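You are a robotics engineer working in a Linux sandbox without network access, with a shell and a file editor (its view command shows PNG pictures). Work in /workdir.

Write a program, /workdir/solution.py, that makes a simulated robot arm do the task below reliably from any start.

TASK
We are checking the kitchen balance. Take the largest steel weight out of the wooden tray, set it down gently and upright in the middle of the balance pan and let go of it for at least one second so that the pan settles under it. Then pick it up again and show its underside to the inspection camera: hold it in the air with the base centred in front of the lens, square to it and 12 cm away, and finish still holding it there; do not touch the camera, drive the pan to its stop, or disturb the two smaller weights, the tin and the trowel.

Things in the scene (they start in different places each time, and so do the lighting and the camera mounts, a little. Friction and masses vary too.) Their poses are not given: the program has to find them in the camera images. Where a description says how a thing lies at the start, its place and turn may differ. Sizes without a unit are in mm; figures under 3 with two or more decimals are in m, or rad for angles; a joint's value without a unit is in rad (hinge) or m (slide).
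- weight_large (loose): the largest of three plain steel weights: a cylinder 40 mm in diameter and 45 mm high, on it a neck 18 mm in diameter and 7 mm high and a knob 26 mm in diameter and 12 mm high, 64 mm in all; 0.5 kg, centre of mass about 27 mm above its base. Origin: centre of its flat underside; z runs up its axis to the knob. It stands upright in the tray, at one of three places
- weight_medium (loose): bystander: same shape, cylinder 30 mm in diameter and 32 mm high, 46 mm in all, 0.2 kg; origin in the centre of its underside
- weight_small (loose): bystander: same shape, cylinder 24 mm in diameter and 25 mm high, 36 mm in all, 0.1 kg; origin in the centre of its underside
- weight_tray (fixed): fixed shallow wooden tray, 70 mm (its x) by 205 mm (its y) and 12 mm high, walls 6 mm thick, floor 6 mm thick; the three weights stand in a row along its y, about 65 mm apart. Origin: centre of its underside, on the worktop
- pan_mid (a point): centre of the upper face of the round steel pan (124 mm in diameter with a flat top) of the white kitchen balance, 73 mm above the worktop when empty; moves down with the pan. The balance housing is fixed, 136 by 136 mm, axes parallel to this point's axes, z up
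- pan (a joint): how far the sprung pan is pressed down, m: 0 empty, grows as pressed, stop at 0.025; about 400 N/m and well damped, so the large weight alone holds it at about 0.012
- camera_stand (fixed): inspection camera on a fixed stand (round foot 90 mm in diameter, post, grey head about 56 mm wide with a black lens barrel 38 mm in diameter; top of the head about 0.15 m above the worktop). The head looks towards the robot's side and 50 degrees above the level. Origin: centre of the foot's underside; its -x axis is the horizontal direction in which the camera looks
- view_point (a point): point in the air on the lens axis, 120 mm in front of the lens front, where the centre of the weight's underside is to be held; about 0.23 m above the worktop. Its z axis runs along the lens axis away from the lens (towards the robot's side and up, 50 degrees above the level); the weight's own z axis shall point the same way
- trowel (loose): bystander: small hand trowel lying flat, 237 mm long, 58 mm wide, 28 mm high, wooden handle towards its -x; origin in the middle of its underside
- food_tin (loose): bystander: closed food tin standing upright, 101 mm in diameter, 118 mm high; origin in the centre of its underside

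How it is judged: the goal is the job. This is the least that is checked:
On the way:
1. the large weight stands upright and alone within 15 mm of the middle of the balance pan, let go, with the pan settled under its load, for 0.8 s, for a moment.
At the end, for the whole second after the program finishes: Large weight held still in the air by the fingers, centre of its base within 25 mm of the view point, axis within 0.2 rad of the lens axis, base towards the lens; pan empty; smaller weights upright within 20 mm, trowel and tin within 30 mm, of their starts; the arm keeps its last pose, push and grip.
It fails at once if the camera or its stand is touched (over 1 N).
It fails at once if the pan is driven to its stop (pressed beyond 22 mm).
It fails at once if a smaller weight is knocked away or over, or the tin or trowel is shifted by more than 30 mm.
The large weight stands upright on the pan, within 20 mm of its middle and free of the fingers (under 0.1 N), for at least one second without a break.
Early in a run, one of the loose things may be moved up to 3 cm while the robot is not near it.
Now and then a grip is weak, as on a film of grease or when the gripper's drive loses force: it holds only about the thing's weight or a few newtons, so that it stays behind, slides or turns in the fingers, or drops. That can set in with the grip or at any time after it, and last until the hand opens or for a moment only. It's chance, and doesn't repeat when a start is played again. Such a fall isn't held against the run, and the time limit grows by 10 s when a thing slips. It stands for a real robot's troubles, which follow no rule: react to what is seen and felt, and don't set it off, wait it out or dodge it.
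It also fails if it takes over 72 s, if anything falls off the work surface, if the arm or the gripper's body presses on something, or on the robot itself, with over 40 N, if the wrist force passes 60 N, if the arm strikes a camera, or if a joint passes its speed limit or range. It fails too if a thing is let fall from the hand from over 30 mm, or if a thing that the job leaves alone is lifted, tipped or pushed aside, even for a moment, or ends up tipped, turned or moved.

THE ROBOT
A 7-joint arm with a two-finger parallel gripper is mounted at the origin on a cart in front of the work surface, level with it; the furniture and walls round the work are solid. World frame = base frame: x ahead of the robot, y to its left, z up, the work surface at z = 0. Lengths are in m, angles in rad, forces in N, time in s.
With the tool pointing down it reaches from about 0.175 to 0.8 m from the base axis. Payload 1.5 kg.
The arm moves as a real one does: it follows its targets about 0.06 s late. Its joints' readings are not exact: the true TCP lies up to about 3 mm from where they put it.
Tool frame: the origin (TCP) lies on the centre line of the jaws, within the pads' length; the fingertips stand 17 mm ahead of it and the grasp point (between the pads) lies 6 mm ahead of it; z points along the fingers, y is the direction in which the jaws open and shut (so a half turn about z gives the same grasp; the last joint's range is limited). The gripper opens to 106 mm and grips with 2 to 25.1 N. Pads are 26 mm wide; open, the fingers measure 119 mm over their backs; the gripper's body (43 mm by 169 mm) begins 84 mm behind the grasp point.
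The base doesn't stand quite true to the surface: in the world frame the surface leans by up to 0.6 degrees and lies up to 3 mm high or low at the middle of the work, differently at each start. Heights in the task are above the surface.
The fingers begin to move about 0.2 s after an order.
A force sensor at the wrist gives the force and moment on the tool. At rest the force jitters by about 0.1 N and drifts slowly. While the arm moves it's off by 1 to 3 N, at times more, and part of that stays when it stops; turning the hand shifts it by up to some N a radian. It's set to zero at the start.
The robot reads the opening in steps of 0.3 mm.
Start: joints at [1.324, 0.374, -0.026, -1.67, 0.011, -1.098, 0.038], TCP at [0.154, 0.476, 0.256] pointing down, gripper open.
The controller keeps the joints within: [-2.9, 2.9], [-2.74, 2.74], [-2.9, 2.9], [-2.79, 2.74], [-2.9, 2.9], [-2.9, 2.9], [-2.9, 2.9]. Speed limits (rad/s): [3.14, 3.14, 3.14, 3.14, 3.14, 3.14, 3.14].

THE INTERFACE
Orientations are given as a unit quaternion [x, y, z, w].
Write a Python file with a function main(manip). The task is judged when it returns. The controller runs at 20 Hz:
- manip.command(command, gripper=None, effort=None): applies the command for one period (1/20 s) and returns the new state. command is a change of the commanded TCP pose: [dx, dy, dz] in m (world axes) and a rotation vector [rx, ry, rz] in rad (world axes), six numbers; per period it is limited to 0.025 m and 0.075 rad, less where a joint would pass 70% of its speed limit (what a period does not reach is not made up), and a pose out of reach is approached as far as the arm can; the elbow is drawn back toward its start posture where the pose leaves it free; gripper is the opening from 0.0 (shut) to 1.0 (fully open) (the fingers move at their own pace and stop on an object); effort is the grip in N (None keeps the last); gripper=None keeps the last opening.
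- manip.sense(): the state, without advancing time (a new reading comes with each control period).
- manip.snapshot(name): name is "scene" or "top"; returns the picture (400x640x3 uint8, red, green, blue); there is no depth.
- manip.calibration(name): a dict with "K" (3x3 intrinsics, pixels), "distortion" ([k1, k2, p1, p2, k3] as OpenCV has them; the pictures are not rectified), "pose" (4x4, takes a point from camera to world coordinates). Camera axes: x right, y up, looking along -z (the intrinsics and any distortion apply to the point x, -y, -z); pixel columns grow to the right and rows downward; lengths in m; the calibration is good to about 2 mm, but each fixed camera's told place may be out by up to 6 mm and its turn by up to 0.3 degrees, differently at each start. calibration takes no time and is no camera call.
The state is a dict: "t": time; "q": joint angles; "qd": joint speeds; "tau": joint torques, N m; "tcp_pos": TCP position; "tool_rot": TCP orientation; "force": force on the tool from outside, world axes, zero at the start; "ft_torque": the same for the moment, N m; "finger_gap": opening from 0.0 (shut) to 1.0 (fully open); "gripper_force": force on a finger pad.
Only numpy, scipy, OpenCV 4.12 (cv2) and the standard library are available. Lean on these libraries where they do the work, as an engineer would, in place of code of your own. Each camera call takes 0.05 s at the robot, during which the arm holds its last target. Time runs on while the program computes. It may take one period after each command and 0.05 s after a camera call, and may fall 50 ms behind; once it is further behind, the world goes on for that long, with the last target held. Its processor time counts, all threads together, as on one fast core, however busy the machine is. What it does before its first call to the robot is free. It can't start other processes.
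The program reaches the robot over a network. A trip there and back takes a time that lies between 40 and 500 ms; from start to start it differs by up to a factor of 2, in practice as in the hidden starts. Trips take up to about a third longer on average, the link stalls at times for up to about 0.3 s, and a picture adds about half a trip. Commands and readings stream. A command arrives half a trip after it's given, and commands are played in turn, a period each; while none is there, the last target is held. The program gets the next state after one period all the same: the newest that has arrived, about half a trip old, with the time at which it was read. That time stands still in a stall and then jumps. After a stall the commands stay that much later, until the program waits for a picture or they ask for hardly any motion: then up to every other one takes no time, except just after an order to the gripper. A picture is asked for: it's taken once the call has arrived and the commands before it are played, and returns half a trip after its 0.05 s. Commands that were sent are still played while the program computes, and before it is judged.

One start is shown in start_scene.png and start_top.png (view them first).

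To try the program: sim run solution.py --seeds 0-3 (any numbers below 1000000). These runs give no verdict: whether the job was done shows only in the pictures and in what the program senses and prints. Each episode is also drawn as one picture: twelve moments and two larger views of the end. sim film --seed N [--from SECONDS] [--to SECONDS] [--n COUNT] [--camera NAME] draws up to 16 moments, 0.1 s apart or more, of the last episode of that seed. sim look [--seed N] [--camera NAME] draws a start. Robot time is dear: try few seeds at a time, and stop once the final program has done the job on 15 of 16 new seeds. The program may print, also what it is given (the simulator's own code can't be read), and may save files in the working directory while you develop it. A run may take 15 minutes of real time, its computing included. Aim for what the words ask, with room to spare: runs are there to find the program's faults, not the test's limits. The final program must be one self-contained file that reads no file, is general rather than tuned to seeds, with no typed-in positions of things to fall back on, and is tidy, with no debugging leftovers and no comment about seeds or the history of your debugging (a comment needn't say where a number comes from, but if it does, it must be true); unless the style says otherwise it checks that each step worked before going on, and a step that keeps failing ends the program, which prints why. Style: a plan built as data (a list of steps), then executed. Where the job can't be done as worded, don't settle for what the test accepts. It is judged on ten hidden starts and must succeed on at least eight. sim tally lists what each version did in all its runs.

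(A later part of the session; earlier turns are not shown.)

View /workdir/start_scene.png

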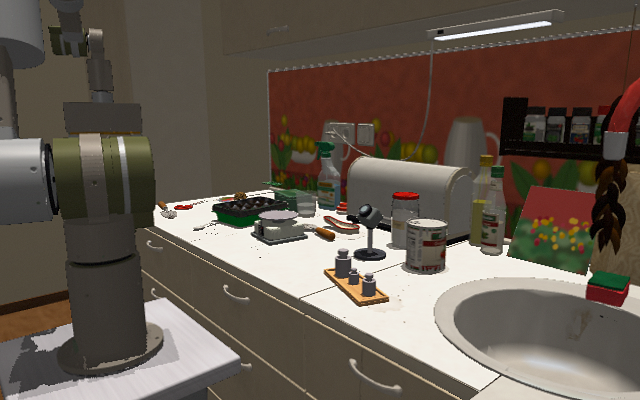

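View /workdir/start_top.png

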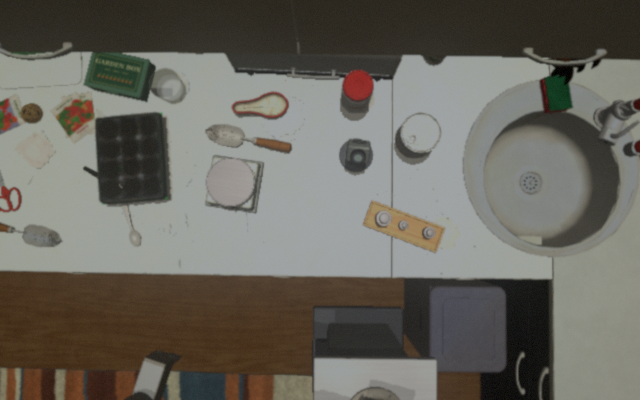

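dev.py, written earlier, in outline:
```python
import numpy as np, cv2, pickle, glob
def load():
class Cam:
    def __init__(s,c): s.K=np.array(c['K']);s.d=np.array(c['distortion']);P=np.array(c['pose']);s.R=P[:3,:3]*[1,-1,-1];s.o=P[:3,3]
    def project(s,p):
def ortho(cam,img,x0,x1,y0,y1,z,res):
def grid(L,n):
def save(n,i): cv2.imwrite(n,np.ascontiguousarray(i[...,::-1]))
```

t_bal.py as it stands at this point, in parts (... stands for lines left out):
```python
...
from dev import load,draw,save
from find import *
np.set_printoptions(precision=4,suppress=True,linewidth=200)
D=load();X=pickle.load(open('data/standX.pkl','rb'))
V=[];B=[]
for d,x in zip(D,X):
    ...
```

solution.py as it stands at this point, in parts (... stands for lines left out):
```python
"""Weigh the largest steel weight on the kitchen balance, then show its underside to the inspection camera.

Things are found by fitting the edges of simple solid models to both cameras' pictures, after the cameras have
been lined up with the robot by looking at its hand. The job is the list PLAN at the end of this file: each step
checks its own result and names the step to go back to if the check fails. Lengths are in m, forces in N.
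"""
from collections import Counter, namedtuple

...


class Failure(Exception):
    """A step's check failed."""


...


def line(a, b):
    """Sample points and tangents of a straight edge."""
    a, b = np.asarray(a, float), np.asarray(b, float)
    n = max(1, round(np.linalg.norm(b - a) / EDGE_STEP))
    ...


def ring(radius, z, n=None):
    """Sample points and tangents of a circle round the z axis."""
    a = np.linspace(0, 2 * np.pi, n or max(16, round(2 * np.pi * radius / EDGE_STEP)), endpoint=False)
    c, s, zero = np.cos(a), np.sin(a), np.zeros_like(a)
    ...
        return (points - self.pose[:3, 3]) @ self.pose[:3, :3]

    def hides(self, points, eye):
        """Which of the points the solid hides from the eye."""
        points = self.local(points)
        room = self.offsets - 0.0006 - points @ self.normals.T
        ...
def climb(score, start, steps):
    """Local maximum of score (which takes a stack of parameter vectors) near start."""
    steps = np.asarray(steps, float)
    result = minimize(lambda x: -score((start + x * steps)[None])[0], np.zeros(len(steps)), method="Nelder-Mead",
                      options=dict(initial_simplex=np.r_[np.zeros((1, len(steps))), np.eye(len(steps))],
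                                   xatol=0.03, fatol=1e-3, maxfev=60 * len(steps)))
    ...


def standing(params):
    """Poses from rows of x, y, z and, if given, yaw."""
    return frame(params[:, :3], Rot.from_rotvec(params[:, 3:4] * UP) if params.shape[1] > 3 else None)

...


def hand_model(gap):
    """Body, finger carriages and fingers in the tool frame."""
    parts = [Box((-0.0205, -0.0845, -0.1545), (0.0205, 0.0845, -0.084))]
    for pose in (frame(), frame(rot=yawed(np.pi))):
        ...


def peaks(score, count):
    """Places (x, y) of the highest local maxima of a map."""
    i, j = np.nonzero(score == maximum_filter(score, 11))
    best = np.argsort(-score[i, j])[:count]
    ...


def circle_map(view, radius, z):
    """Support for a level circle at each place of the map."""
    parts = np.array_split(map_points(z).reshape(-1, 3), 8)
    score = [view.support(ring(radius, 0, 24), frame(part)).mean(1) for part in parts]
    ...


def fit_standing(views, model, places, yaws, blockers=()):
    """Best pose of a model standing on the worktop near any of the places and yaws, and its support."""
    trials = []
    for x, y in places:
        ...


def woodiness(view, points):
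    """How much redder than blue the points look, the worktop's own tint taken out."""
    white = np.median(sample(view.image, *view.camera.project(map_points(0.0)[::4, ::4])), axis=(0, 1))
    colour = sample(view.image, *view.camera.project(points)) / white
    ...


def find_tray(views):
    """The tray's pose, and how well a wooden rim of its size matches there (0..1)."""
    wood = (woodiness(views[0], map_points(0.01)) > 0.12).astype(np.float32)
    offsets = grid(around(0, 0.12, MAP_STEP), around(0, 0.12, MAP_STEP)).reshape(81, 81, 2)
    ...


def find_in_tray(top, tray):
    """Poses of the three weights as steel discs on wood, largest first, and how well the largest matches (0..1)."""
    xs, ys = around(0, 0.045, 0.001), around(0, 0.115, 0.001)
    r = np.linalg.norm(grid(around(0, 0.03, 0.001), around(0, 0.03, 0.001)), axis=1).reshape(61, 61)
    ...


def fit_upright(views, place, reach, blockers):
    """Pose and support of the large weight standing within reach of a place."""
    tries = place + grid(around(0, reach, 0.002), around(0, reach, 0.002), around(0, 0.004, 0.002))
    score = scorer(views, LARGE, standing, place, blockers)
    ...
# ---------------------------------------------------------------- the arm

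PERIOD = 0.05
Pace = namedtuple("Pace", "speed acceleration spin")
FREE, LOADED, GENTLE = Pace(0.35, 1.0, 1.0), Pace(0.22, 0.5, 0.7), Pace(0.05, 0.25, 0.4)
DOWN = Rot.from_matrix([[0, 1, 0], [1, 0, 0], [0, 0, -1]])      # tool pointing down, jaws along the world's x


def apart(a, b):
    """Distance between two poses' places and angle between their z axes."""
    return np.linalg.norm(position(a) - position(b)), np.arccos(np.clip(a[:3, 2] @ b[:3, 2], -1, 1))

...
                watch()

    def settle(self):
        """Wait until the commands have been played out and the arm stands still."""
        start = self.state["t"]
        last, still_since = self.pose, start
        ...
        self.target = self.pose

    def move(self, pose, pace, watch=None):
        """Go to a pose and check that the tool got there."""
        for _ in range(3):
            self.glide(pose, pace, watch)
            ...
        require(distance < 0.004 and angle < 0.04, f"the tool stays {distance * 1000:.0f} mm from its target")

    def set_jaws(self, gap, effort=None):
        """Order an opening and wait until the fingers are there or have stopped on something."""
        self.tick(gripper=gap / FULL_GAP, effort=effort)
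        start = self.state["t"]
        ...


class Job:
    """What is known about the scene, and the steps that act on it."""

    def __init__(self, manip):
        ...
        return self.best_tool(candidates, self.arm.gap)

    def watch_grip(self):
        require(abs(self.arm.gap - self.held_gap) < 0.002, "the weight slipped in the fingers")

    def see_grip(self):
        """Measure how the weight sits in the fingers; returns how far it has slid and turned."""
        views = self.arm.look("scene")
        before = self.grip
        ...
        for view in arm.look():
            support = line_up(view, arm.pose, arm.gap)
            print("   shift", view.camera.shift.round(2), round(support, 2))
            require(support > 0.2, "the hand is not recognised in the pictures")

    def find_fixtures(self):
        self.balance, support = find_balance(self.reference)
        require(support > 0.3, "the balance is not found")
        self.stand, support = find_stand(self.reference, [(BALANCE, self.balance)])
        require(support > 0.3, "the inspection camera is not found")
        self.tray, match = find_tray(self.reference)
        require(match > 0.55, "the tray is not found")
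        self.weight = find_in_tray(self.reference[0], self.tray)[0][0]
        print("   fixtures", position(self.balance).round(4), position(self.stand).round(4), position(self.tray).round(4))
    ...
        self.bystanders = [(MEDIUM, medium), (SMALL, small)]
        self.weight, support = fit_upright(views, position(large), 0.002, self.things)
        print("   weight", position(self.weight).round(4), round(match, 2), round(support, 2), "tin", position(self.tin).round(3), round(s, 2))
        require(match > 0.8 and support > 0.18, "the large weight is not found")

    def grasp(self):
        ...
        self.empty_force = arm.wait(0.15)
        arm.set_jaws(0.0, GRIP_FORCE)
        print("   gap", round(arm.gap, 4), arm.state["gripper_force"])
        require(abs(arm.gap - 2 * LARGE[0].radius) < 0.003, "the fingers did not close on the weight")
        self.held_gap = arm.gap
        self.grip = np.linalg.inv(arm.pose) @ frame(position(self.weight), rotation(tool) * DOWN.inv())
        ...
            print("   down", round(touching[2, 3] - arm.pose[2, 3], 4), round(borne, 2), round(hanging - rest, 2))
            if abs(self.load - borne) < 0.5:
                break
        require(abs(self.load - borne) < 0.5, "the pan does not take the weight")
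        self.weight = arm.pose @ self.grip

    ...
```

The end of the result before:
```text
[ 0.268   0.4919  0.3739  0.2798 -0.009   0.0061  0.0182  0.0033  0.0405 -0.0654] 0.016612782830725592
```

```bash
cd /workdir; cat > solution.py <<'E'
"""Weigh the largest steel weight on the kitchen balance, then show its underside to the inspection camera.

Things are found by fitting the edges of simple solid models to both cameras' pictures, after the cameras have
been lined up with the robot by looking at its hand. The job is the list PLAN at the end of this file: each step
checks its own result and names the step to go back to if the check fails. Units are m, rad, N and s.
"""
from collections import Counter, namedtuple

import cv2
import numpy as np
from scipy.ndimage import maximum_filter
from scipy.optimize import minimize
from scipy.spatial.transform import Rotation as Rot

cv2.setNumThreads(1)


class Failure(Exception):
    """A step's check failed."""


def require(condition, reason):
    if not condition:
        raise Failure(reason)


# ---------------------------------------------------------------- poses

UP = np.array([0.0, 0.0, 1.0])


def unit(v):
    return v / np.linalg.norm(v, axis=-1, keepdims=True)


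def yawed(angle):
    return Rot.from_rotvec(angle * UP)


def pitched(angle):
    return Rot.from_rotvec(angle * np.array([0.0, 1.0, 0.0]))


def frame(origin=(0, 0, 0), rot=None):
    """4x4 pose from a place and a Rotation; either may be a stack."""
    origin = np.asarray(origin, float)
    rot = np.eye(3) if rot is None else rot.as_matrix()
    pose = np.zeros(np.broadcast_shapes(origin.shape[:-1], rot.shape[:-2]) + (4, 4))
    pose[..., :3, :3], pose[..., :3, 3], pose[..., 3, 3] = rot, origin, 1
    return pose


def position(pose):
    return pose[:3, 3]


def rotation(pose):
    return Rot.from_matrix(pose[:3, :3])


def apply(pose, points):
    return points @ np.swapaxes(pose[..., :3, :3], -1, -2) + pose[..., None, :3, 3]


def raised(pose, height):
    return frame(height * UP) @ pose


def apart(a, b):
    """Distance between two poses' places and angle between their z axes."""
    return np.linalg.norm(position(a) - position(b)), np.arccos(np.clip(a[:3, 2] @ b[:3, 2], -1, 1))


def is_upright(pose):
    return pose[2, 2] > 0.9


def grid(*axes):
    return np.stack(np.meshgrid(*axes, indexing="ij"), -1).reshape(-1, len(axes))


def around(centre, reach, step):
    n = round(reach / step)
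    return centre + step * np.arange(-n, n + 1)


# ---------------------------------------------------------------- solid models

EDGE_STEP = 0.003        # spacing of the sample points along a model's edges


def line(a, b):
    """Sample points and tangents of a straight edge."""
    n = max(1, round(np.linalg.norm(b - a) / EDGE_STEP))
    return a + (np.arange(n)[:, None] + 0.5) / n * (b - a), np.tile(unit(b - a), (n, 1))


def ring(radius, z, n=None):
    """Sample points and tangents of a circle round the z axis."""
    a = np.linspace(0, 2 * np.pi, n or max(16, round(2 * np.pi * radius / EDGE_STEP)), endpoint=False)
    c, s, zero = np.cos(a), np.sin(a), np.zeros_like(a)
    return np.c_[radius * c, radius * s, zero + z], np.c_[-s, c, zero]


class Solid:
    """A convex part of a model, bounded by the half-spaces normals . p < offsets. A model is a list of them."""

    def __init__(self, normals, offsets, pose):
        self.normals, self.offsets = np.asarray(normals, float), np.asarray(offsets, float)
        self.pose = frame() if pose is None else pose

    def local(self, points):
        return (points - position(self.pose)) @ self.pose[:3, :3]

    def distance(self, points):
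        """A lower bound of each point's distance from the solid."""
        return (self.local(points) @ self.normals.T - self.offsets).max(-1)

    def hides(self, points, eye):
        """Which of the points the solid hides from the eye."""
        points = self.local(points)
        room = self.offsets - 0.0006 - points @ self.normals.T
        rate = (self.local(eye) - points) @ self.normals.T
        t = room / np.where(rate == 0, 1e-12, rate)
        return np.where(rate < 0, t, 0).max(1).clip(0) < np.where(rate >= 0, t, 1).min(1)


class Box(Solid):
    def __init__(self, low, high, pose=None):
        self.span = np.array([low, high], float)
        super().__init__(np.r_[-np.eye(3), np.eye(3)], np.r_[-self.span[0], self.span[1]], pose)

    def edges(self, eye):
        corners = grid(*self.span.T)
        return [line(corners[i], corners[i | bit]) for i in range(8) for bit in (1, 2, 4) if not i & bit]


class Cylinder(Solid):
    def __init__(self, radius, low, high, pose=None):
        self.radius, self.low, self.high = radius, low, high
        super().__init__(np.r_[ring(1, 0, 24)[0], [-UP, UP]], [radius] * 24 + [-low, high], pose)

    def edges(self, eye):
        side = self.radius * unit(np.cross(UP, self.local(eye)))
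        outline = [line(s + self.low * UP, s + self.high * UP) for s in (side, -side)]
        return [ring(self.radius, self.low), ring(self.radius, self.high), *outline]


def all_edges(model, eye=np.ones(3)):
    """Points and tangents of a model's edges, in its own frame."""
    parts = [(apply(s.pose, p), t @ s.pose[:3, :3].T) for s in model for p, t in s.edges(eye)]
    return [np.concatenate(part) for part in zip(*parts)]


def visible_edges(model, pose, eye, blockers=()):
    """The edges that the eye sees of a model at a pose; blockers are (model, pose) pairs that may be in the way."""
    local_eye = apply(np.linalg.inv(pose), eye[None])[0]
    points, tangents = all_edges(model, local_eye)
    seen = np.abs(np.sum(unit(local_eye - points) * tangents, 1)) < 0.94
    for other, other_pose in [(model, pose), *blockers]:
        inverse = np.linalg.inv(other_pose)
        there, eye_there = apply(inverse @ pose, points), apply(inverse, eye[None])[0]
        for solid in other:
            seen &= ~solid.hides(there, eye_there)
    return points[seen], tangents[seen]


def weight_model(radius, body, total):
    neck = body + (total - body) * 7 / 19
    return [Cylinder(radius, 0, body), Cylinder(0.45 * radius, body, neck), Cylinder(0.65 * radius, neck, total)]


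def hand_model(gap):
    """Body, finger carriages and fingers in the tool frame."""
    parts = [Box((-0.0205, -0.0845, -0.1545), (0.0205, 0.0845, -0.084))]
    for pose in (frame(), frame(rot=yawed(np.pi))):
        parts += [Box((-0.0205, gap / 2, -0.084), (0.0205, gap / 2 + 0.031, -0.077), pose),
                  Box((-PAD_WIDTH / 2, gap / 2, -0.077), (PAD_WIDTH / 2, gap / 2 + 0.0065, FINGERTIP), pose)]
    return parts


# Sizes are the task's or, for details, were measured in the cameras' pictures.
FINGERTIP, PAD_WIDTH, FULL_GAP = 0.017, 0.026, 0.106
WRIST = [Cylinder(0.035, -0.33, -0.1545)]
LARGE = weight_model(0.020, 0.045, 0.064)
MEDIUM = weight_model(0.015, 0.032, 0.046)
SMALL = weight_model(0.012, 0.025, 0.036)
BODY, _, KNOB = LARGE
LENS = frame((-0.0237, 0, 0.1385), pitched(np.radians(-40)))      # lens front on the stand, z along its axis
VIEW_DISTANCE = 0.12
STAND = [Cylinder(0.045, 0, 0.008), Cylinder(0.0056, 0.008, 0.1),
         Box((-0.0215, -0.026, -0.049), (0.0215, 0.026, -0.017), LENS),
         Cylinder(0.019, -0.017, 0, LENS), Cylinder(0.011, -0.001, 0.0002, LENS)]
STAND_HULL = Cylinder(0.045, 0, 0.152)
PAN_RADIUS, PAN_HEIGHT, PAN_STIFFNESS = 0.062, 0.073, 400.0
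BALANCE = [Box((-0.068, -0.068, 0), (0.068, 0.068, 0.0085)), Box((-0.058, -0.058, 0.0085), (0.058, 0.058, 0.045)),
           Cylinder(PAN_RADIUS, 0.070, PAN_HEIGHT)]
BALANCE_HULL = Box((-0.068, -0.068, 0), (0.068, 0.068, PAN_HEIGHT))
TRAY, TRAY_FLOOR = [Box((-0.035, -0.1025, 0), (0.035, 0.1025, 0.012))], 0.006
TIN = [Cylinder(0.0505, 0, 0.118)]


# ---------------------------------------------------------------- pictures and edge fitting

class Camera:
    def __init__(self, calibration):
        pose = np.asarray(calibration["pose"], float)
        self.K = np.asarray(calibration["K"], float)
        self.distortion = np.asarray(calibration["distortion"], float)
        self.rot, self.eye = pose[:3, :3] * [1, -1, -1], position(pose)
        self.shift = np.zeros(2)      # in pixels; found by looking at the hand

    def project(self, points):
        """Pixel columns and rows of world points (cv2.projectPoints is too slow for whole searches)."""
        p = ((points - self.eye) @ self.rot).astype(np.float32)
        x, y = p[..., 0] / p[..., 2], p[..., 1] / p[..., 2]
        k1, k2, p1, p2, k3 = self.distortion.tolist()
        r2 = x * x + y * y
        scale = 1 + r2 * (k1 + r2 * (k2 + r2 * k3)) + 2 * p1 * y + 2 * p2 * x
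        (fx, _, cx), (_, fy, cy), _ = self.K.tolist()
        du, dv = self.shift.tolist()
        return (x * scale + p2 * r2) * fx + cx + du, (y * scale + p1 * r2) * fy + cy + dv


class View:
    """A picture, its colour structure tensor (xx, xy, yy) and the camera that took it."""

    def __init__(self, camera, image):
        self.camera, self.image = camera, image.astype(np.float32)
        smooth = cv2.GaussianBlur(self.image, (0, 0), 0.6)
        gx, gy = (cv2.Scharr(smooth, cv2.CV_32F, *order, scale=1 / 32) for order in ((1, 0), (0, 1)))
        mean = np.full((1, 3), 1 / 3)
        self.tensor = cv2.merge([cv2.transform(a * b, mean) for a, b in ((gx, gx), (gx, gy), (gy, gy))])

    def colours(self, points):
        return cv2.remap(self.image, *self.camera.project(points), cv2.INTER_LINEAR)

    def support(self, edges, poses, shifts=np.zeros((1, 2))):
        """How well the picture bears out each edge point of a model (-1..1), one row per pose or pixel shift."""
        points, tangents = edges
        u, v = self.camera.project(apply(poses, points))
        u2, v2 = self.camera.project(apply(poses, points + 0.002 * tangents))
        du, dv = u2 - u, v2 - v
        shifts = shifts.astype(np.float32)
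        j = cv2.remap(self.tensor, u + shifts[:, :1], v + shifts[:, 1:], cv2.INTER_LINEAR)
        along = (j[..., 0] * du * du + 2 * j[..., 1] * du * dv + j[..., 2] * dv * dv) / (du * du + dv * dv + 1e-9)
        across = j[..., 0] + j[..., 2] - along
        strength = np.sqrt(np.maximum(across, 0)) - np.sqrt(np.maximum(along, 0))
        return strength / (np.abs(strength) + 10)


def scorer(views, model, pose_of, guess, blockers=(), thin=1):
    """A function that gives a model's mean edge support for each row of parameters near the guess."""
    pose = pose_of(np.asarray(guess, float)[None])[0]
    edges = [[a[::thin] for a in visible_edges(model, pose, v.camera.eye, blockers)] for v in views]
    count = max(10, sum(len(e[0]) for e in edges))

    def score(params):
        poses = pose_of(params)
        return sum((v.support(e, poses).sum(1) for v, e in zip(views, edges) if len(e[0])), 0 * params[:, 0]) / count
    return score


def climb(score, tries, steps):
    """The local maximum of a score next to the best of the tries, and its value."""
    start, n = tries[score(tries).argmax()], len(steps)
    options = dict(initial_simplex=np.r_[np.zeros((1, n)), np.eye(n)], xatol=0.03, fatol=1e-3, maxfev=60 * n)
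    result = minimize(lambda x: -score((start + x * steps)[None])[0], np.zeros(n), method="Nelder-Mead",
                      options=options)
    return start + result.x * steps, -result.fun


def standing(params):
    """Poses from rows of x, y, z and, if given, yaw."""
    return frame(params[:, :3], yawed(params[:, 3:]) if params.shape[1] > 3 else None)


def lying(params):
    """Poses of the large weight on its side from rows of x, y, z under its body's middle and the knob's bearing."""
    return frame(params[:, :3] + BODY.radius * UP, yawed(params[:, 3:]) * pitched(np.pi / 2)) @ frame(-BODY.high / 2 * UP)


# ---------------------------------------------------------------- finding things

MAP_STEP = 0.003
MAP_X, MAP_Y = np.arange(0.3, 0.87, MAP_STEP), np.arange(-0.45, 0.65, MAP_STEP)      # the area that is searched


def map_points(z):
    return grid(MAP_X, MAP_Y, [z]).reshape(len(MAP_X), len(MAP_Y), 3)


def peaks(score, count):
    """Places (x, y) of the highest local maxima of a map."""
    i, j = np.nonzero(score == maximum_filter(score, 11))
    best = np.argsort(-score[i, j])[:count]
    return np.c_[MAP_X[i[best]], MAP_Y[j[best]]]


def circle_map(view, radius, z):
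    """Support for a level circle at each place of the map."""
    parts = np.array_split(map_points(z).reshape(-1, 3), 32)
    score = [view.support(ring(radius, 0, 24), frame(part)).mean(1) for part in parts]
    return np.concatenate(score).reshape(len(MAP_X), len(MAP_Y))


def line_up(view, tool, gap, reach):
    """Shift a camera's pictures (by up to reach pixels) so that the hand appears where the joints put it.
    Returns whether the hand was recognised."""
    edges = visible_edges(hand_model(gap), tool, view.camera.eye, [(WRIST, tool)])
    shift, support = climb(lambda shifts: view.support(edges, tool[None], shifts).mean(1),
                           grid(around(0, reach, 0.5), around(0, reach, 0.5)), [0.3, 0.3])
    if support > 0.2:
        view.camera.shift = view.camera.shift + shift
    return support > 0.2


def fit_standing(views, model, places, yaws, blockers=()):
    """Best pose of a model standing on the worktop near any of the places and yaws, and its support."""
    trials = []
    for x, y in places:
        for yaw in yaws:
            tries = grid(around(x, 0.004, 0.002), around(y, 0.004, 0.002), [0], around(yaw, 0.1, 0.1))
            score = scorer(views[:1], model, standing, (x, y, 0, yaw), blockers, thin=3)(tries)
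            trials.append((score.max(), *tries[score.argmax()]))
    best = np.array(max(trials)[1:])
    tries = best + grid([0], [0], around(0, 0.008, 0.002), around(0, 0.05, 0.05))
    best, support = climb(scorer(views, model, standing, best, blockers), tries, [0.001, 0.001, 0.001, 0.03])
    return standing(best[None])[0], support


def find_balance(views):
    score = sum(circle_map(v, PAN_RADIUS, PAN_HEIGHT) for v in views)
    return fit_standing(views, BALANCE, peaks(score, 5), np.arange(-0.6, 0.95, 0.3))


def find_stand(views, blockers):
    grey = views[0].colours(map_points(0.0)).mean(2)
    dark = cv2.blur(grey, (19, 19)) < 0.85 * np.median(grey)
    places = peaks(circle_map(views[0], STAND[0].radius, 0.005) * dark, 4)
    return fit_standing(views, STAND, places, np.arange(-0.9, 0.95, 0.3), blockers)


def find_tin(views):
    top, scene = (circle_map(v, TIN[0].radius, TIN[0].high) for v in views)
    fits = [fit_standing(views, TIN, [place], [0]) for place in peaks(top + 0.3 * scene, 3)]
    return max(fits, key=lambda fit: fit[1])


def woodiness(view, points):
    """How much redder than blue the points look, the worktop's own tint taken out."""
    colour = view.colours(points) / np.median(view.colours(map_points(0.0)[::4, ::4]), axis=(0, 1))
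    return (colour[..., 0] - colour[..., 2]) / (colour[..., 0] + colour[..., 2] + 0.05)


def contrast(image, inner, outer, share=1.0):
    """At each place, the image's mean under the inner mask less a share of that under the outer one."""
    return cv2.filter2D(image, -1, (inner / inner.sum() - share * outer / outer.sum()).astype(np.float32))


def find_tray(views):
    """The tray's pose, and how well a wooden rim of its size matches there (0..1)."""
    wood = (woodiness(views[0], map_points(0.01)) > 0.12).astype(np.float32)
    axis = around(0, 0.12, MAP_STEP)
    offsets = grid(axis, axis).reshape(len(axis), len(axis), 2)
    trials = []
    for yaw in np.arange(-np.pi / 2, np.pi / 2, 0.1):
        outside = (np.abs(offsets @ yawed(yaw).as_matrix()[:2, :2]) - TRAY[0].span[1, :2]).max(2)
        score = contrast(wood, (outside < 0) & (outside > -0.012), (outside > 0.003) & (outside < 0.015))
        i, j = np.unravel_index(score.argmax(), score.shape)
        trials.append((score[i, j], MAP_X[i], MAP_Y[j], yaw))
    match, x, y, yaw = max(trials)
    return fit_standing(views, TRAY, [(x, y)], [yaw])[0], match


def find_in_tray(top, tray):
    """Poses of the three weights as steel discs on wood, largest first, and how well the largest matches (0..1)."""
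    xs, ys, axis = around(0, 0.045, 0.001), around(0, 0.115, 0.001), around(0, 0.03, 0.001)
    r = np.hypot(axis[:, None], axis)
    free = np.ones((len(xs), len(ys)), bool)
    poses, matches = [], []
    for body, _, _ in (LARGE, MEDIUM, SMALL):
        points = apply(tray, grid(xs, ys, [TRAY_FLOOR + 0.6 * body.high])).reshape(len(xs), len(ys), 3)
        wood = woodiness(top, points)
        steel = np.clip(1.5 - 2 * wood / np.median(wood[20:-20, 20:-20]), 0, 1)
        score = contrast(steel, r < body.radius, (r > body.radius + 0.002) & (r < body.radius + 0.007), 0.5)
        i, j = np.unravel_index(np.where(free, score, -1).argmax(), score.shape)
        free &= np.linalg.norm(points - points[i, j], axis=2) > body.radius + 0.010
        poses.append(frame((*points[i, j, :2], tray[2, 3] + TRAY_FLOOR)))
        matches.append(score[i, j])
    return poses, matches[0]


def fit_upright(views, place, reach, blockers):
    """Pose and support of the large weight standing within reach of a place."""
    tries = place + grid(around(0, reach, 0.002), around(0, reach, 0.002), around(0, 0.004, 0.002))
    best, support = climb(scorer(views, LARGE, standing, place, blockers), tries, [0.001] * 3)
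    return frame(best), support


def find_strayed(views, earlier, ground, blockers):
    """Pose and support of the large weight, upright or lying, anywhere the pictures have changed.
    ground is a map of the points on which it could rest."""
    change = []
    for now, then in zip(views, earlier):
        difference = np.abs(now.colours(ground + BODY.radius * UP) - then.colours(ground + BODY.radius * UP)).max(2)
        change.append(cv2.blur(difference / (difference + 15), (13, 13)))
    change = np.minimum(*change)
    places = ground.reshape(-1, 3)[np.argsort(-change, axis=None)[:2000]]
    fits = []
    for pose_of, yaw in [(standing, 0)] + [(lying, yaw) for yaw in np.arange(16) * np.pi / 8]:
        tries = np.c_[places, np.full(len(places), yaw)]
        score = scorer(views, LARGE, pose_of, tries.mean(0), thin=4)(tries)
        fits.append((score.max(), pose_of, tries[score.argmax()]))
    results = []
    for _, pose_of, best in fits[:1] + sorted(fits[1:], key=lambda fit: -fit[0])[:4]:
        tries = best + grid(*[around(0, 0.003, 0.003)] * 3, around(0, 0.2 if pose_of is lying else 0, 0.1))
        best, support = climb(scorer(views, LARGE, pose_of, best, blockers), tries, [0.001, 0.001, 0.001, 0.05])
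        results.append((pose_of(best[None])[0], support))
    return max(results, key=lambda fit: fit[1])


def fit_in_hand(view, tool, gap, grip, blockers):
    """The weight's pose in the tool frame, and its support. From grip it may have slid between the pads or
    turned about the jaw axis; a turn is believed only if it fits clearly better than none."""
    def pose_of(params):
        return tool @ frame(params[:, :1] * [1, 0, 0] + params[:, 1:2] * UP, pitched(params[:, 2:])) @ grip

    blockers = [*blockers, (hand_model(gap), tool)]
    fits = []
    for turns in ([0.0], [-0.6, -0.45, -0.3, -0.15, 0.15, 0.3, 0.45, 0.6]):
        trials = []
        for slide in np.arange(0, 0.045, 0.008):
            tries = grid(around(0, 0.008, 0.002), around(slide, 0.004, 0.002), turns)
            score = scorer([view], LARGE, pose_of, (0, slide, 0), blockers, thin=2)(tries) - 0.5 * slide
            trials.append((score.max(), *tries[score.argmax()]))
        best = np.array(max(trials)[1:])
        steps = [0.001, 0.001, 0.03 if any(turns) else 0.0]
        fits.append(climb(scorer([view], LARGE, pose_of, best, blockers), best[None], steps))
    best, support = fits[1] if fits[1][1] > fits[0][1] + 0.06 and abs(fits[1][0][2]) > 0.12 else fits[0]
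    return np.linalg.inv(tool) @ pose_of(best[None])[0], support


# ---------------------------------------------------------------- the arm

PERIOD = 0.05
Pace = namedtuple("Pace", "speed acceleration spin")
FREE, LOADED = Pace(0.35, 1.0, 1.0), Pace(0.22, 0.5, 0.8)
FEELING, GENTLE = Pace(0.07, 0.3, 0.5), Pace(0.05, 0.25, 0.4)
DOWN = Rot.from_matrix([[0, 1, 0], [1, 0, 0], [0, 0, -1]])      # tool pointing down, jaws along the world's x
SHOULDER, WRIST_LENGTH, WRIST_REACH = 0.35 * UP, 0.28, 0.76     # rough figures for judging what is within reach


def coordinates(tool):
    """A tool pose as x, y, z, its lean from pointing down (a level rotation vector) and its twist, which is
    roughly the last joint's angle. Moves are straight in these, so that the wrist never winds the wrong way."""
    lean = Rot.align_vectors([tool[:3, 2]], [-UP])[0]
    jaws = lean.inv().apply(tool[:3, 1])
    twist = np.arctan2(tool[1, 3], tool[0, 3]) - np.arctan2(jaws[1], jaws[0]) - np.pi / 2
    return np.r_[position(tool), lean.as_rotvec(), (twist + np.pi) % (2 * np.pi) - np.pi]


def path(start, end, shares, bend=0.0):
    """Tool poses at shares (0..1) of the way from start to end, bowed sideways by bend in the middle."""
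    a, b = coordinates(start), coordinates(end)
    c = a + shares[:, None] * (b - a)
    if bend:
        c[:, :3] += 4 * bend * (shares * (1 - shares))[:, None] * unit(np.cross(UP, b[:3] - a[:3]))
    jaws = np.arctan2(c[:, 1:2], c[:, :1]) - c[:, 6:] - np.pi / 2
    return frame(c[:, :3], Rot.from_rotvec(c[:, 3:6]) * yawed(jaws) * DOWN)


def awkwardness(tool):
    """A cost for poses near the limits of the last joint or of the reach, or that lean back toward the robot."""
    wrist = position(tool) - WRIST_LENGTH * tool[:3, 2]
    backward = -tool[:2, 2] @ unit(position(tool)[:2])
    return (20 * max(0, abs(coordinates(tool)[6]) - 2.6) + 200 * max(0, np.linalg.norm(wrist - SHOULDER) - WRIST_REACH)
            + 2 * max(0, backward) + 50 * max(0, 0.08 - wrist[2]))


class Arm:
    def __init__(self, manip):
        self.manip = manip
        self.state = manip.sense()
        self.target = self.pose
        self.cameras = {name: Camera(manip.calibration(name)) for name in ("top", "scene")}

    @property
    def pose(self):
        return frame(self.state["tcp_pos"], Rot.from_quat(self.state["tool_rot"]))

    @property
    def gap(self):
        return self.state["finger_gap"] * FULL_GAP

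    @property
    def lift_force(self):
        return self.state["force"][2]

    def tick(self, target=None, **gripper):
        """One control period, toward a new target or holding the last."""
        step = np.zeros(6)
        if target is not None:
            turn = rotation(target) * rotation(self.target).inv()
            step, self.target = np.r_[position(target) - position(self.target), turn.as_rotvec()], target
        self.state = self.manip.command(step, **gripper)

    def wait(self, seconds):
        """Hold still for a time on the robot's clock; returns the mean upward force felt."""
        end, forces = self.state["t"] + seconds, []
        while self.state["t"] < end:
            self.tick()
            forces.append(self.lift_force)
        return np.mean(forces)

    def glide(self, pose, pace, watch=None, bend=0.0):
        """Send a smooth move. watch is called each period and may raise Failure."""
        poses = path(self.target, pose, np.linspace(0, 1, 9), bend)
        turns = Rot.from_matrix(poses[:, :3, :3])
        length = 8 * np.linalg.norm(np.diff(poses[:, :3, 3], axis=0), axis=1).max()
        angle = 8 * (turns[1:] * turns[:-1].inv()).magnitude().max()
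        time = np.pi / 2 * max(length / pace.speed, np.sqrt(2 * length / pace.acceleration),
                               angle / pace.spin, np.sqrt(angle / pace.spin / 2), 0.1)
        shares = (1 - np.cos(np.linspace(0, np.pi, int(np.ceil(time / PERIOD)) + 1)[1:])) / 2
        for target in path(self.target, pose, shares, bend):
            before = self.state["t"]
            self.tick(target)
            while pace.speed <= FEELING.speed and self.state["t"] == before:
                self.tick()           # near things, do not run ahead of a stalled link
            if watch:
                watch()

    def settle(self):
        """Wait until the commands have been played out and the arm stands still."""
        start = self.state["t"]
        last, still_since = self.pose, start
        while self.state["t"] < start + 2:
            self.tick()
            distance, angle = apart(self.pose, last)
            if distance > 0.0004 or angle > 0.003:
                last, still_since = self.pose, self.state["t"]
            arrived = apart(self.pose, self.target)[0] < 0.0015
            if self.state["t"] - still_since > (0.12 if arrived else 0.7):
                break
        self.target = self.pose

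    def move(self, pose, pace, watch=None, bend=0.0):
        """Go to a pose and check that the tool got there."""
        for attempt in range(3):
            self.glide(pose, pace, watch, 0.0 if attempt else bend)
            self.settle()
            distance = apart(self.pose, pose)[0]
            angle = (rotation(self.pose) * rotation(pose).inv()).magnitude()
            if distance < 0.0015 and angle < 0.015:
                return
        require(distance < 0.004 and angle < 0.05, f"the tool stays {distance:.3f} m, {angle:.2f} rad off its target")

    def set_jaws(self, gap, effort=None):
        """Order an opening and wait until the fingers are there or have stopped on something."""
        self.tick(gripper=gap / FULL_GAP, effort=effort)
        start = self.state["t"]
        first = last = self.gap
        still_since = start
        while self.state["t"] < start + 2 and abs(self.gap - gap) > 0.002:
            self.tick()
            if abs(self.gap - last) > 0.0004:
                last, still_since = self.gap, self.state["t"]
            if abs(last - first) > 0.002 and self.state["t"] - still_since > 0.25:
                break

    def look(self, *names):
        """Views from the named cameras, by default the top one and then the scene one."""
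        views = [View(self.cameras[name], self.manip.snapshot(name)) for name in names or self.cameras]
        self.tick()
        return views


# ---------------------------------------------------------------- the steps

OPEN_GAP, GRIP_FORCE = 0.072, 25.0
TIP_HEIGHT = 0.015       # of the fingertips above the base of the upright weight
CARRY_HEIGHT = 0.10      # of the weight's base on the way to the pan
CLEAR_HEIGHT = 0.20      # of the empty tool, at which the fingers pass over the things
TEST_LIFT = 0.02
WEIGHT_FORCE = 4.9
SETTLING_TIME = 1.5
SEEN = 0.2               # least edge support at which the large weight counts as seen

Obstacle = namedtuple("Obstacle", "solid pose margin")


class Job:
    """What is known about the scene, and the steps that act on it."""

    def __init__(self, manip):
        self.arm = Arm(manip)
        self.reference = None            # views of the scene before anything was touched
        self.balance = self.stand = self.tray = self.tin = None
        self.bystanders = []             # (model, pose) of the smaller weights
        self.weight = None               # where the large weight last rested
        self.grip = None                 # its pose in the tool frame while it is held
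        self.held_gap = self.empty_force = self.released_at = None
        self.load = WEIGHT_FORCE
        self.touched = self.weighed = False

    # ---- what follows from the things' poses

    @property
    def pan(self):
        """Pose of the weight when it just touches the middle of the empty pan."""
        return frame(position(self.balance) + PAN_HEIGHT * UP, rotation(self.stand))

    @property
    def view_point(self):
        return self.stand @ LENS @ frame(VIEW_DISTANCE * UP)

    @property
    def blockers(self):
        return [(STAND, self.stand), *self.bystanders]

    def off_pan_centre(self, pose):
        return np.linalg.norm((position(pose) - position(self.pan))[:2])

    def ground(self):
        """Map of the points on which the weight could rest: worktop, tray floor and loaded pan."""
        points = map_points(np.mean([pose[2, 3] for pose in (self.balance, self.tray)]))
        in_tray = TRAY[0].distance(apply(np.linalg.inv(self.tray), points + TRAY_FLOOR * UP)) < 0
        on_pan = np.linalg.norm((points - position(self.pan))[..., :2], axis=2) < PAN_RADIUS
        points[in_tray, 2] = self.tray[2, 3] + TRAY_FLOOR
        points[on_pan, 2] = self.pan[2, 3] - self.load / PAN_STIFFNESS
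        return points

    def obstacles(self):
        return [Obstacle(STAND_HULL, self.stand, 0.03), Obstacle(TIN[0], self.tin, 0.025)] + [
            Obstacle(Cylinder(model[0].radius, 0, model[2].high), pose, 0.012) for model, pose in self.bystanders]

    @staticmethod
    def crowding(points, obstacles):
        """How far the points intrude on the obstacles' margins: 0 not at all, 1 up to touching."""
        return max(0, *(1 - o.solid.distance(apply(np.linalg.inv(o.pose), points)).min() / o.margin for o in obstacles))

    def choose(self, candidates, obstacles):
        """Of (cost, tool pose) pairs, the cheapest pose that suits the arm and leaves room for the open hand."""
        points = all_edges(hand_model(OPEN_GAP) + WRIST)[0][::4]
        twist = coordinates(self.arm.target)[6]
        rated = []
        for cost, tool in candidates:
            crowding = self.crowding(apply(tool, points), obstacles)
            if crowding < 0.85:
                rated.append((cost + 5 * crowding + awkwardness(tool) + 0.1 * abs(coordinates(tool)[6] - twist), tool))
        require(rated, "there is no room for the hand")
        return min(rated, key=lambda pair: pair[0])[1]

    def holds_for(self, weight, grip, count=24):
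        """(cost, tool pose) pairs that put the held weight at a pose, turned any way about its own axis. Jaws in
        the weight's x-z plane are preferred: a tilted weight then lies on the lower pad and cannot pivot."""
        return [(abs(np.sin(roll)), weight @ frame(rot=yawed(roll)) @ np.linalg.inv(grip))
                for roll in np.arange(count) * 2 * np.pi / count]

    def grasps(self):
        """(cost, tool pose) pairs that grasp the weight's body where it rests."""
        if is_upright(self.weight):
            beside = self.stand if self.off_pan_centre(self.weight) < PAN_RADIUS else self.tray
            grip = frame((TIP_HEIGHT + FINGERTIP) * UP, DOWN)
            return self.holds_for(frame(position(self.weight), rotation(beside)), grip)
        middle = apply(self.weight, BODY.high / 2 * UP[None])[0]
        heading = yawed(np.arctan2(self.weight[1, 2], self.weight[0, 2]))
        goal = self.view_point if self.weighed else self.pan
        pairs = []
        for lean, floor_gap, jaws in grid([0.8, 0.55, 0.3, 0], [0.005, 0.011], [-np.pi / 2, np.pi / 2]):
            rot = heading * pitched(lean) * yawed(jaws) * DOWN
            overlap = (BODY.radius - floor_gap - PAD_WIDTH / 2 * np.sin(lean)) / np.cos(lean)
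            tool = frame(middle + rot.apply(UP) * (max(overlap, 0.006) - FINGERTIP), rot)
            later = min(awkwardness(t) for _, t in self.holds_for(goal, np.linalg.inv(tool) @ self.weight, 12))
            pairs.append((later - 2 * lean + 100 * floor_gap, tool))
        return pairs

    # ---- actions that several steps share

    def look_at_hand(self):
        """A scene view, with the camera lined up afresh where the hand now is."""
        view, = self.arm.look("scene")
        line_up(view, self.arm.pose, self.arm.gap, 1.0)
        return view

    def see_grip(self):
        """Measure how the weight sits in the fingers; returns how far it has slid and turned."""
        view, before = self.look_at_hand(), self.grip
        grip, support = fit_in_hand(view, self.arm.pose, self.arm.gap, before, self.blockers)
        print("   grip", position(grip).round(4), np.round(apart(grip, before), 4), round(support, 2), view.camera.shift.round(2)) #DBG
        require(support > 0.6 * SEEN, "the weight is not seen in the fingers")
        self.grip = grip
        return abs((position(grip) - position(before)) @ before[:3, 2]), apart(grip, before)[1]

    def watch_grip(self):
        require(abs(self.arm.gap - self.held_gap) < 0.002, "the weight slipped in the fingers")

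    def watch_contact(self, force):
        """A watch that stops a downward move when it meets more than a force."""
        rest = self.arm.wait(0.1)
        return lambda: require(self.arm.lift_force - rest < force, "something is in the way below")

    def carry(self, weight):
        """Take the held weight to a pose: up to carrying height first, then round the things rather than over."""
        arm = self.arm
        lowest = apply(arm.target @ self.grip, all_edges(LARGE)[0])[:, 2].min()
        if lowest < CARRY_HEIGHT - 0.01:
            arm.glide(raised(arm.target, CARRY_HEIGHT - lowest), LOADED, self.watch_grip)
        obstacles = self.obstacles()
        tool = self.choose(self.holds_for(weight, self.grip), obstacles)
        points = np.r_[all_edges(hand_model(arm.gap))[0], apply(self.grip, all_edges(LARGE)[0])][::5]

        def cost(bend):
            poses = path(arm.target, tool, np.linspace(0, 1, 21), bend)
            track = poses[:, :2, 3]
            over = sum(np.maximum(0, 0.07 - np.linalg.norm(track - position(pose)[:2], axis=1)).mean()
                       for _, pose in self.bystanders)
            toward_edge = max(0, min(track[0, 0], track[-1, 0]) - 0.03 - track[:, 0].min())
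            return 20 * self.crowding(apply(poses, points).reshape(-1, 3), obstacles) + 200 * over + 30 * toward_edge + 4 * abs(bend)

        far = np.linalg.norm((position(tool) - position(arm.target))[:2]) > 0.08
        bend = min(around(0, 0.12, 0.02), key=cost) if far else 0.0
        print("   bend", round(bend, 2), round(cost(bend), 2)) #DBG
        arm.move(tool, LOADED, self.watch_grip, bend)

    def still_holding(self):
        """After a failed step: stop, and feel whether the weight still hangs in the fingers."""
        arm = self.arm
        arm.settle()
        self.held_gap = arm.gap
        if self.grip is None:
            return False
        gripped = KNOB.radius * 2 - 0.01 < arm.gap < BODY.radius * 2 + 0.008
        print("   stock", round(arm.gap, 4), round(self.empty_force - arm.lift_force, 2), round(arm.state["gripper_force"], 1)) #DBG
        return gripped and self.empty_force - arm.wait(0.15) > 0.4 * WEIGHT_FORCE

    # ---- the steps of the plan

    def line_up_cameras(self):
        arm = self.arm
        self.reference = self.reference or arm.look()
        arm.move(frame((*arm.cameras["top"].eye[:2], 0.24), pitched(-0.55) * DOWN), FREE)
        for view in arm.look():
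            require(line_up(view, arm.pose, arm.gap, 8), "the hand is not recognised in the pictures")
            print("   shift", view.camera.shift.round(2)) #DBG

    def find_fixtures(self):
        self.balance, support = find_balance(self.reference)
        require(support > 0.3, "the balance is not found")
        self.stand, support = find_stand(self.reference, [(BALANCE, self.balance)])
        require(support > 0.3, "the inspection camera is not found")
        self.tray, match = find_tray(self.reference)
        require(match > 0.55, "the tray is not found")
        self.tin, support = find_tin(self.reference)
        require(support > 0.25, "the tin is not found")
        self.weight = find_in_tray(self.reference[0], self.tray)[0][0]
        print("   fixtures", *[position(p).round(4) for p in (self.balance, self.stand, self.tray, self.tin)], round(support, 2)) #DBG

    def stand_aside(self):
        """Open the hand and take it out of the cameras' sight of the weight."""
        arm = self.arm
        if self.grip is not None:
            self.weight, self.grip = arm.pose @ self.grip, None
        if arm.gap < OPEN_GAP - 0.003:
            arm.set_jaws(OPEN_GAP)
            require(arm.gap > OPEN_GAP - 0.005, "the fingers do not open")
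            self.released_at = arm.state["t"]
        if arm.target[2, 3] < CLEAR_HEIGHT - 0.015:
            arm.glide(raised(arm.target, CLEAR_HEIGHT - arm.target[2, 3]), FREE)
        arm.tick(gripper=OPEN_GAP / FULL_GAP)
        arm.move(frame((max(0.27, self.weight[0, 3] - 0.2), self.weight[1, 3], CLEAR_HEIGHT), DOWN), FREE)

    def find_weight(self):
        self.views = views = self.arm.look()
        if self.touched:
            ground = self.ground()
            below = ground.reshape(-1, 3)[np.linalg.norm((ground - position(self.weight))[..., :2], axis=2).argmin()]
            weight, support = fit_upright(views, below, 0.012, self.blockers)
            strayed, strayed_support = find_strayed(views, self.reference, ground, self.blockers)
            print("   near", position(weight).round(4), round(support, 2), "strayed", position(strayed).round(4), strayed[:3, 2].round(2), round(strayed_support, 2)) #DBG
            if strayed_support > support + 0.02:
                weight, support = strayed, strayed_support
        else:
            (weight, medium, small), match = find_in_tray(views[0], self.tray)
            require(match > 0.8, "the large weight is not found in the tray")
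            self.bystanders = [(MEDIUM, medium), (SMALL, small)]
            self.tin = fit_standing(views, TIN, position(self.tin)[:2] + grid(*[around(0, 0.03, 0.01)] * 2), [0])[0]
            weight, support = fit_upright(views, position(weight), 0.002, self.blockers)
            print("   weight", position(weight).round(4), round(match, 2), round(support, 2), "tin", position(self.tin).round(3)) #DBG
        require(support > SEEN, "the large weight is not found")
        self.weight = weight

    def grasp(self):
        arm = self.arm
        obstacles = self.obstacles() + [Obstacle(TRAY[0], self.tray, 0.005)]
        if self.off_pan_centre(self.weight) > PAN_RADIUS:
            obstacles.append(Obstacle(BALANCE_HULL, self.balance, 0.01))
        tool = self.choose(self.grasps(), obstacles)
        arm.glide(raised(tool, CLEAR_HEIGHT - tool[2, 3]), FREE)
        arm.move(raised(tool, KNOB.high), FREE)
        if is_upright(self.weight):
            tool = raised(tool, self.check_below())
        arm.move(tool, FEELING, self.watch_contact(5.0))
        self.empty_force = arm.wait(0.15)
        self.touched = True
        arm.set_jaws(0.0, GRIP_FORCE)
        print("   gap", round(arm.gap, 4), round(arm.state["gripper_force"], 1), coordinates(tool).round(2)) #DBG
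        require(abs(arm.gap - 2 * BODY.radius) < 0.003, "the fingers did not close on the weight")
        require(arm.state["gripper_force"] > 0.6 * GRIP_FORCE, "the grip is weak")
        self.held_gap = arm.gap
        grip = np.linalg.inv(tool) @ self.weight
        self.grip = grip @ frame(rot=yawed(np.arctan2(grip[1, 1], grip[1, 0]) if is_upright(self.weight) else 0))

    def check_below(self):
        """From just above the weight, check that it has not been moved; returns the correction of its height."""
        view = self.look_at_hand()
        blockers = self.blockers + [(hand_model(self.arm.gap), self.arm.pose)]
        place = position(self.weight)
        score = scorer([view], LARGE, standing, place, blockers)
        near = score(place + grid(*[around(0, 0.002, 0.002)] * 3)).max()
        far = score(place + grid(around(0, 0.034, 0.002), around(0, 0.034, 0.002), [0])).max()
        rise = climb(lambda z: score(place + z * UP), around(0, 0.003, 0.001)[:, None], [0.0005])[0][0]
        print("   below", round(near, 2), round(far, 2), round(rise, 4), view.camera.shift.round(2)) #DBG
        require(near > far - 0.05, "the weight has been moved")
        rise = np.clip(rise, -0.003, 0.003)
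        self.weight = raised(self.weight, rise)
        return rise

    def lift(self):
        """Lift a little and check that the weight has come along; if not, lower it again and let go."""
        arm = self.arm
        arm.move(raised(arm.target, TEST_LIFT), GENTLE, self.watch_grip)
        load = self.empty_force - arm.wait(0.15)
        slide, turn = self.see_grip()
        print("   load", round(load, 2), round(arm.state["gripper_force"], 1)) #DBG
        if load < 0.6 * WEIGHT_FORCE or slide > 0.005 or turn > 0.1 or arm.state["gripper_force"] < 0.6 * GRIP_FORCE:
            height = (arm.pose @ self.grip)[2, 3] - self.weight[2, 3]
            if height > 0.003 and load > 0.3 * WEIGHT_FORCE:
                arm.move(raised(arm.target, 0.002 - min(height, TEST_LIFT)), GENTLE, self.watch_contact(load + 1.5))
            self.grip = None
            raise Failure("the weight did not come up firmly with the fingers")
        self.load = load

    def carry_to_pan(self):
        above = raised(self.pan, CARRY_HEIGHT - PAN_HEIGHT)
        if self.arm.gap < 2 * BODY.radius - 0.003:
            self.see_grip()
        for _ in range(3):
            self.carry(above)
            slide, turn = self.see_grip()
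            if slide < 0.008 and turn < 0.1:
                return
        raise Failure("the weight keeps slipping")

    def set_down(self):
        """Lower the weight in short stages, none of which can reach the pan's stop, until the pan bears it."""
        arm = self.arm
        hanging = arm.wait(0.15)
        contact = self.watch_contact(3.0)
        tool = self.choose(self.holds_for(raised(self.pan, 0.004), self.grip), self.obstacles())
        arm.move(tool, GENTLE, lambda: (contact(), self.watch_grip()))
        for _ in range(6):
            missing = self.load - (arm.wait(0.15) - hanging)
            print("   down", round(self.pan[2, 3] - (arm.pose @ self.grip)[2, 3], 4), round(missing, 2)) #DBG
            if abs(missing) < 0.6:
                return
            arm.move(raised(arm.target, -np.clip(missing / PAN_STIFFNESS, -0.004, 0.011)), GENTLE, self.watch_grip)
        raise Failure("the pan does not take the weight")

    def confirm_weighing(self):
        if self.weighed:
            return
        require(is_upright(self.weight) and self.off_pan_centre(self.weight) < 0.010,
                "the weight does not stand in the middle of the pan")
        print("   on pan", (position(self.weight) - position(self.pan)).round(4)) #DBG
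        self.arm.wait(max(PERIOD, self.released_at + SETTLING_TIME - self.arm.state["t"]))
        self.weighed = True

    def show(self):
        """Hold the weight at the view point, making up for any shift in the fingers, until it is seen to stay there."""
        for _ in range(3):
            self.carry(self.view_point)
            self.see_grip()
            self.arm.wait(0.25)
            slide, turn = self.see_grip()
            self.watch_grip()
            distance, angle = apart(self.arm.pose @ self.grip, self.view_point)
            print("   shown", round(distance, 4), round(angle, 3), np.round(self.arm.state["q"], 2), round(self.arm.state["gripper_force"], 1)) #DBG
            require(slide < 0.002 and turn < 0.1, "the weight is slipping in the fingers")
            if distance < 0.006 and angle < 0.05:
                return
        raise Failure("the weight does not stay at the view point")


# ---------------------------------------------------------------- the plan

# If a step fails, the plan goes on from the step named in if_free or, if the weight is still in the hand, if_held.
Step = namedtuple("Step", "name action if_free if_held", defaults=[None])

PLAN = [
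    Step("line up the cameras", Job.line_up_cameras, "line up the cameras"),
    Step("find the fixed things", Job.find_fixtures, "line up the cameras"),
    Step("stand aside", Job.stand_aside, "stand aside"),
    Step("find the weight", Job.find_weight, "stand aside"),
    Step("grasp it", Job.grasp, "stand aside"),
    Step("lift it", Job.lift, "stand aside", "carry it to the pan"),
    Step("carry it to the pan", Job.carry_to_pan, "stand aside", "carry it to the pan"),
    Step("set it down", Job.set_down, "let go", "carry it to the pan"),
    Step("let go", Job.stand_aside, "let go"),
    Step("find it again", Job.find_weight, "let go"),
    Step("confirm the weighing", Job.confirm_weighing, "grasp it"),
    Step("grasp it again", Job.grasp, "let go"),
    Step("lift it again", Job.lift, "let go", "carry it to the pan"),
    Step("show it to the camera", Job.show, "let go", "carry it to the pan"),
]
MAX_FAILURES = 4      # of any one step


def main(manip):
    job, failures = Job(manip), Counter()
    names = [step.name for step in PLAN]
    index = 0
    while index < len(PLAN):
        step = PLAN[index]
        print(round(job.arm.state["t"], 1), step.name) #DBG
        try:
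            step.action(job)
            index += 1
        except Failure as failure:
            failures[step.name] += 1
            print(f"{job.arm.state['t']:.1f} s: '{step.name}' failed: {failure}")
            if failures[step.name] >= MAX_FAILURES:
                print(f"Giving up: '{step.name}' has failed {MAX_FAILURES} times.")
                return
            index = names.index(step.if_held if job.still_holding() and step.if_held else step.if_free)
    print(f"{job.arm.state['t']:.1f} s: the weight has been weighed and is held in front of the lens.")
E
cat > t5.py <<'E'
import dev,time,pickle
from solution import *
np.set_printoptions(precision=3,suppress=True,linewidth=200)
D=dev.load();X=pickle.load(open('data/standX.pkl','rb'))
for d,x in zip(D,X):
    v=[View(Camera(d['cal'][n]),d['img'][n][0]) for n in('top','scene')];v[1].camera.shift=x[3:]
    t=time.process_time();p,q=find_tin(v);t1=time.process_time()
    p2=fit_standing(v, TIN, position(p)[:2] + grid(*[around(0, 0.03, 0.01)] * 2), [0])[0]
    print(position(p),round(q,2),position(p2),round(t1-t,2),round(time.process_time()-t1,2))
T=frame((.5,.1,.2),pitched(-.5)*yawed(.3)*DOWN);print(coordinates(T),np.abs(path(frame((.2,.4,.2),DOWN),T,np.array([0,1.]))[1]-T).max(),coordinates(frame((.2,.4,.2),DOWN)))
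E
python3 t5.py
```

```text
[ 0.761 -0.07  -0.004] 0.56 [ 0.761 -0.07  -0.003] 0.26 0.06
[ 0.741 -0.109 -0.004] 0.57 [ 0.741 -0.109 -0.004] 0.27 0.04
[ 0.758 -0.103 -0.002] 0.56 [ 0.758 -0.103 -0.002] 0.24 0.05
[ 0.734 -0.153 -0.   ] 0.62 [ 0.734 -0.153 -0.   ] 0.25 0.05
[ 0.707 -0.1   -0.   ] 0.6 [ 0.708 -0.1   -0.   ] 0.26 0.05
[ 0.771 -0.126 -0.002] 0.62 [ 0.771 -0.126 -0.002] 0.26 0.05
[ 0.782 -0.124 -0.002] 0.53 [ 0.782 -0.125 -0.002] 0.27 0.05
[ 0.738 -0.144 -0.003] 0.65 [ 0.738 -0.144 -0.003] 0.25 0.05
[ 0.727 -0.143 -0.001] 0.57 [ 0.727 -0.143 -0.001] 0.27 0.05
[ 0.745 -0.135  0.002] 0.6 [ 0.746 -0.135  0.002] 0.25 0.05
[ 0.714 -0.118 -0.001] 0.62 [ 0.714 -0.118 -0.001] 0.27 0.05
[ 0.688 -0.139 -0.001] 0.51 [ 0.688 -0.139 -0.001] 0.29 0.05
[ 0.768 -0.089  0.001] 0.63 [ 0.768 -0.088  0.002] 0.27 0.05
[ 0.746 -0.086  0.001] 0.53 [ 0.745 -0.086  0.001] 0.28 0.05
[ 0.699 -0.072 -0.002] 0.61 [ 0.699 -0.072 -0.002] 0.26 0.05
[ 0.713 -0.058 -0.004] 0.55 [ 0.712 -0.058 -0.003] 0.26 0.05
[ 0.5    0.1    0.2   -0.    -0.5    0.    -1.673] 1.1102230246251565e-16 [ 0.2    0.4    0.2    0.     0.     0.    -0.464]
```

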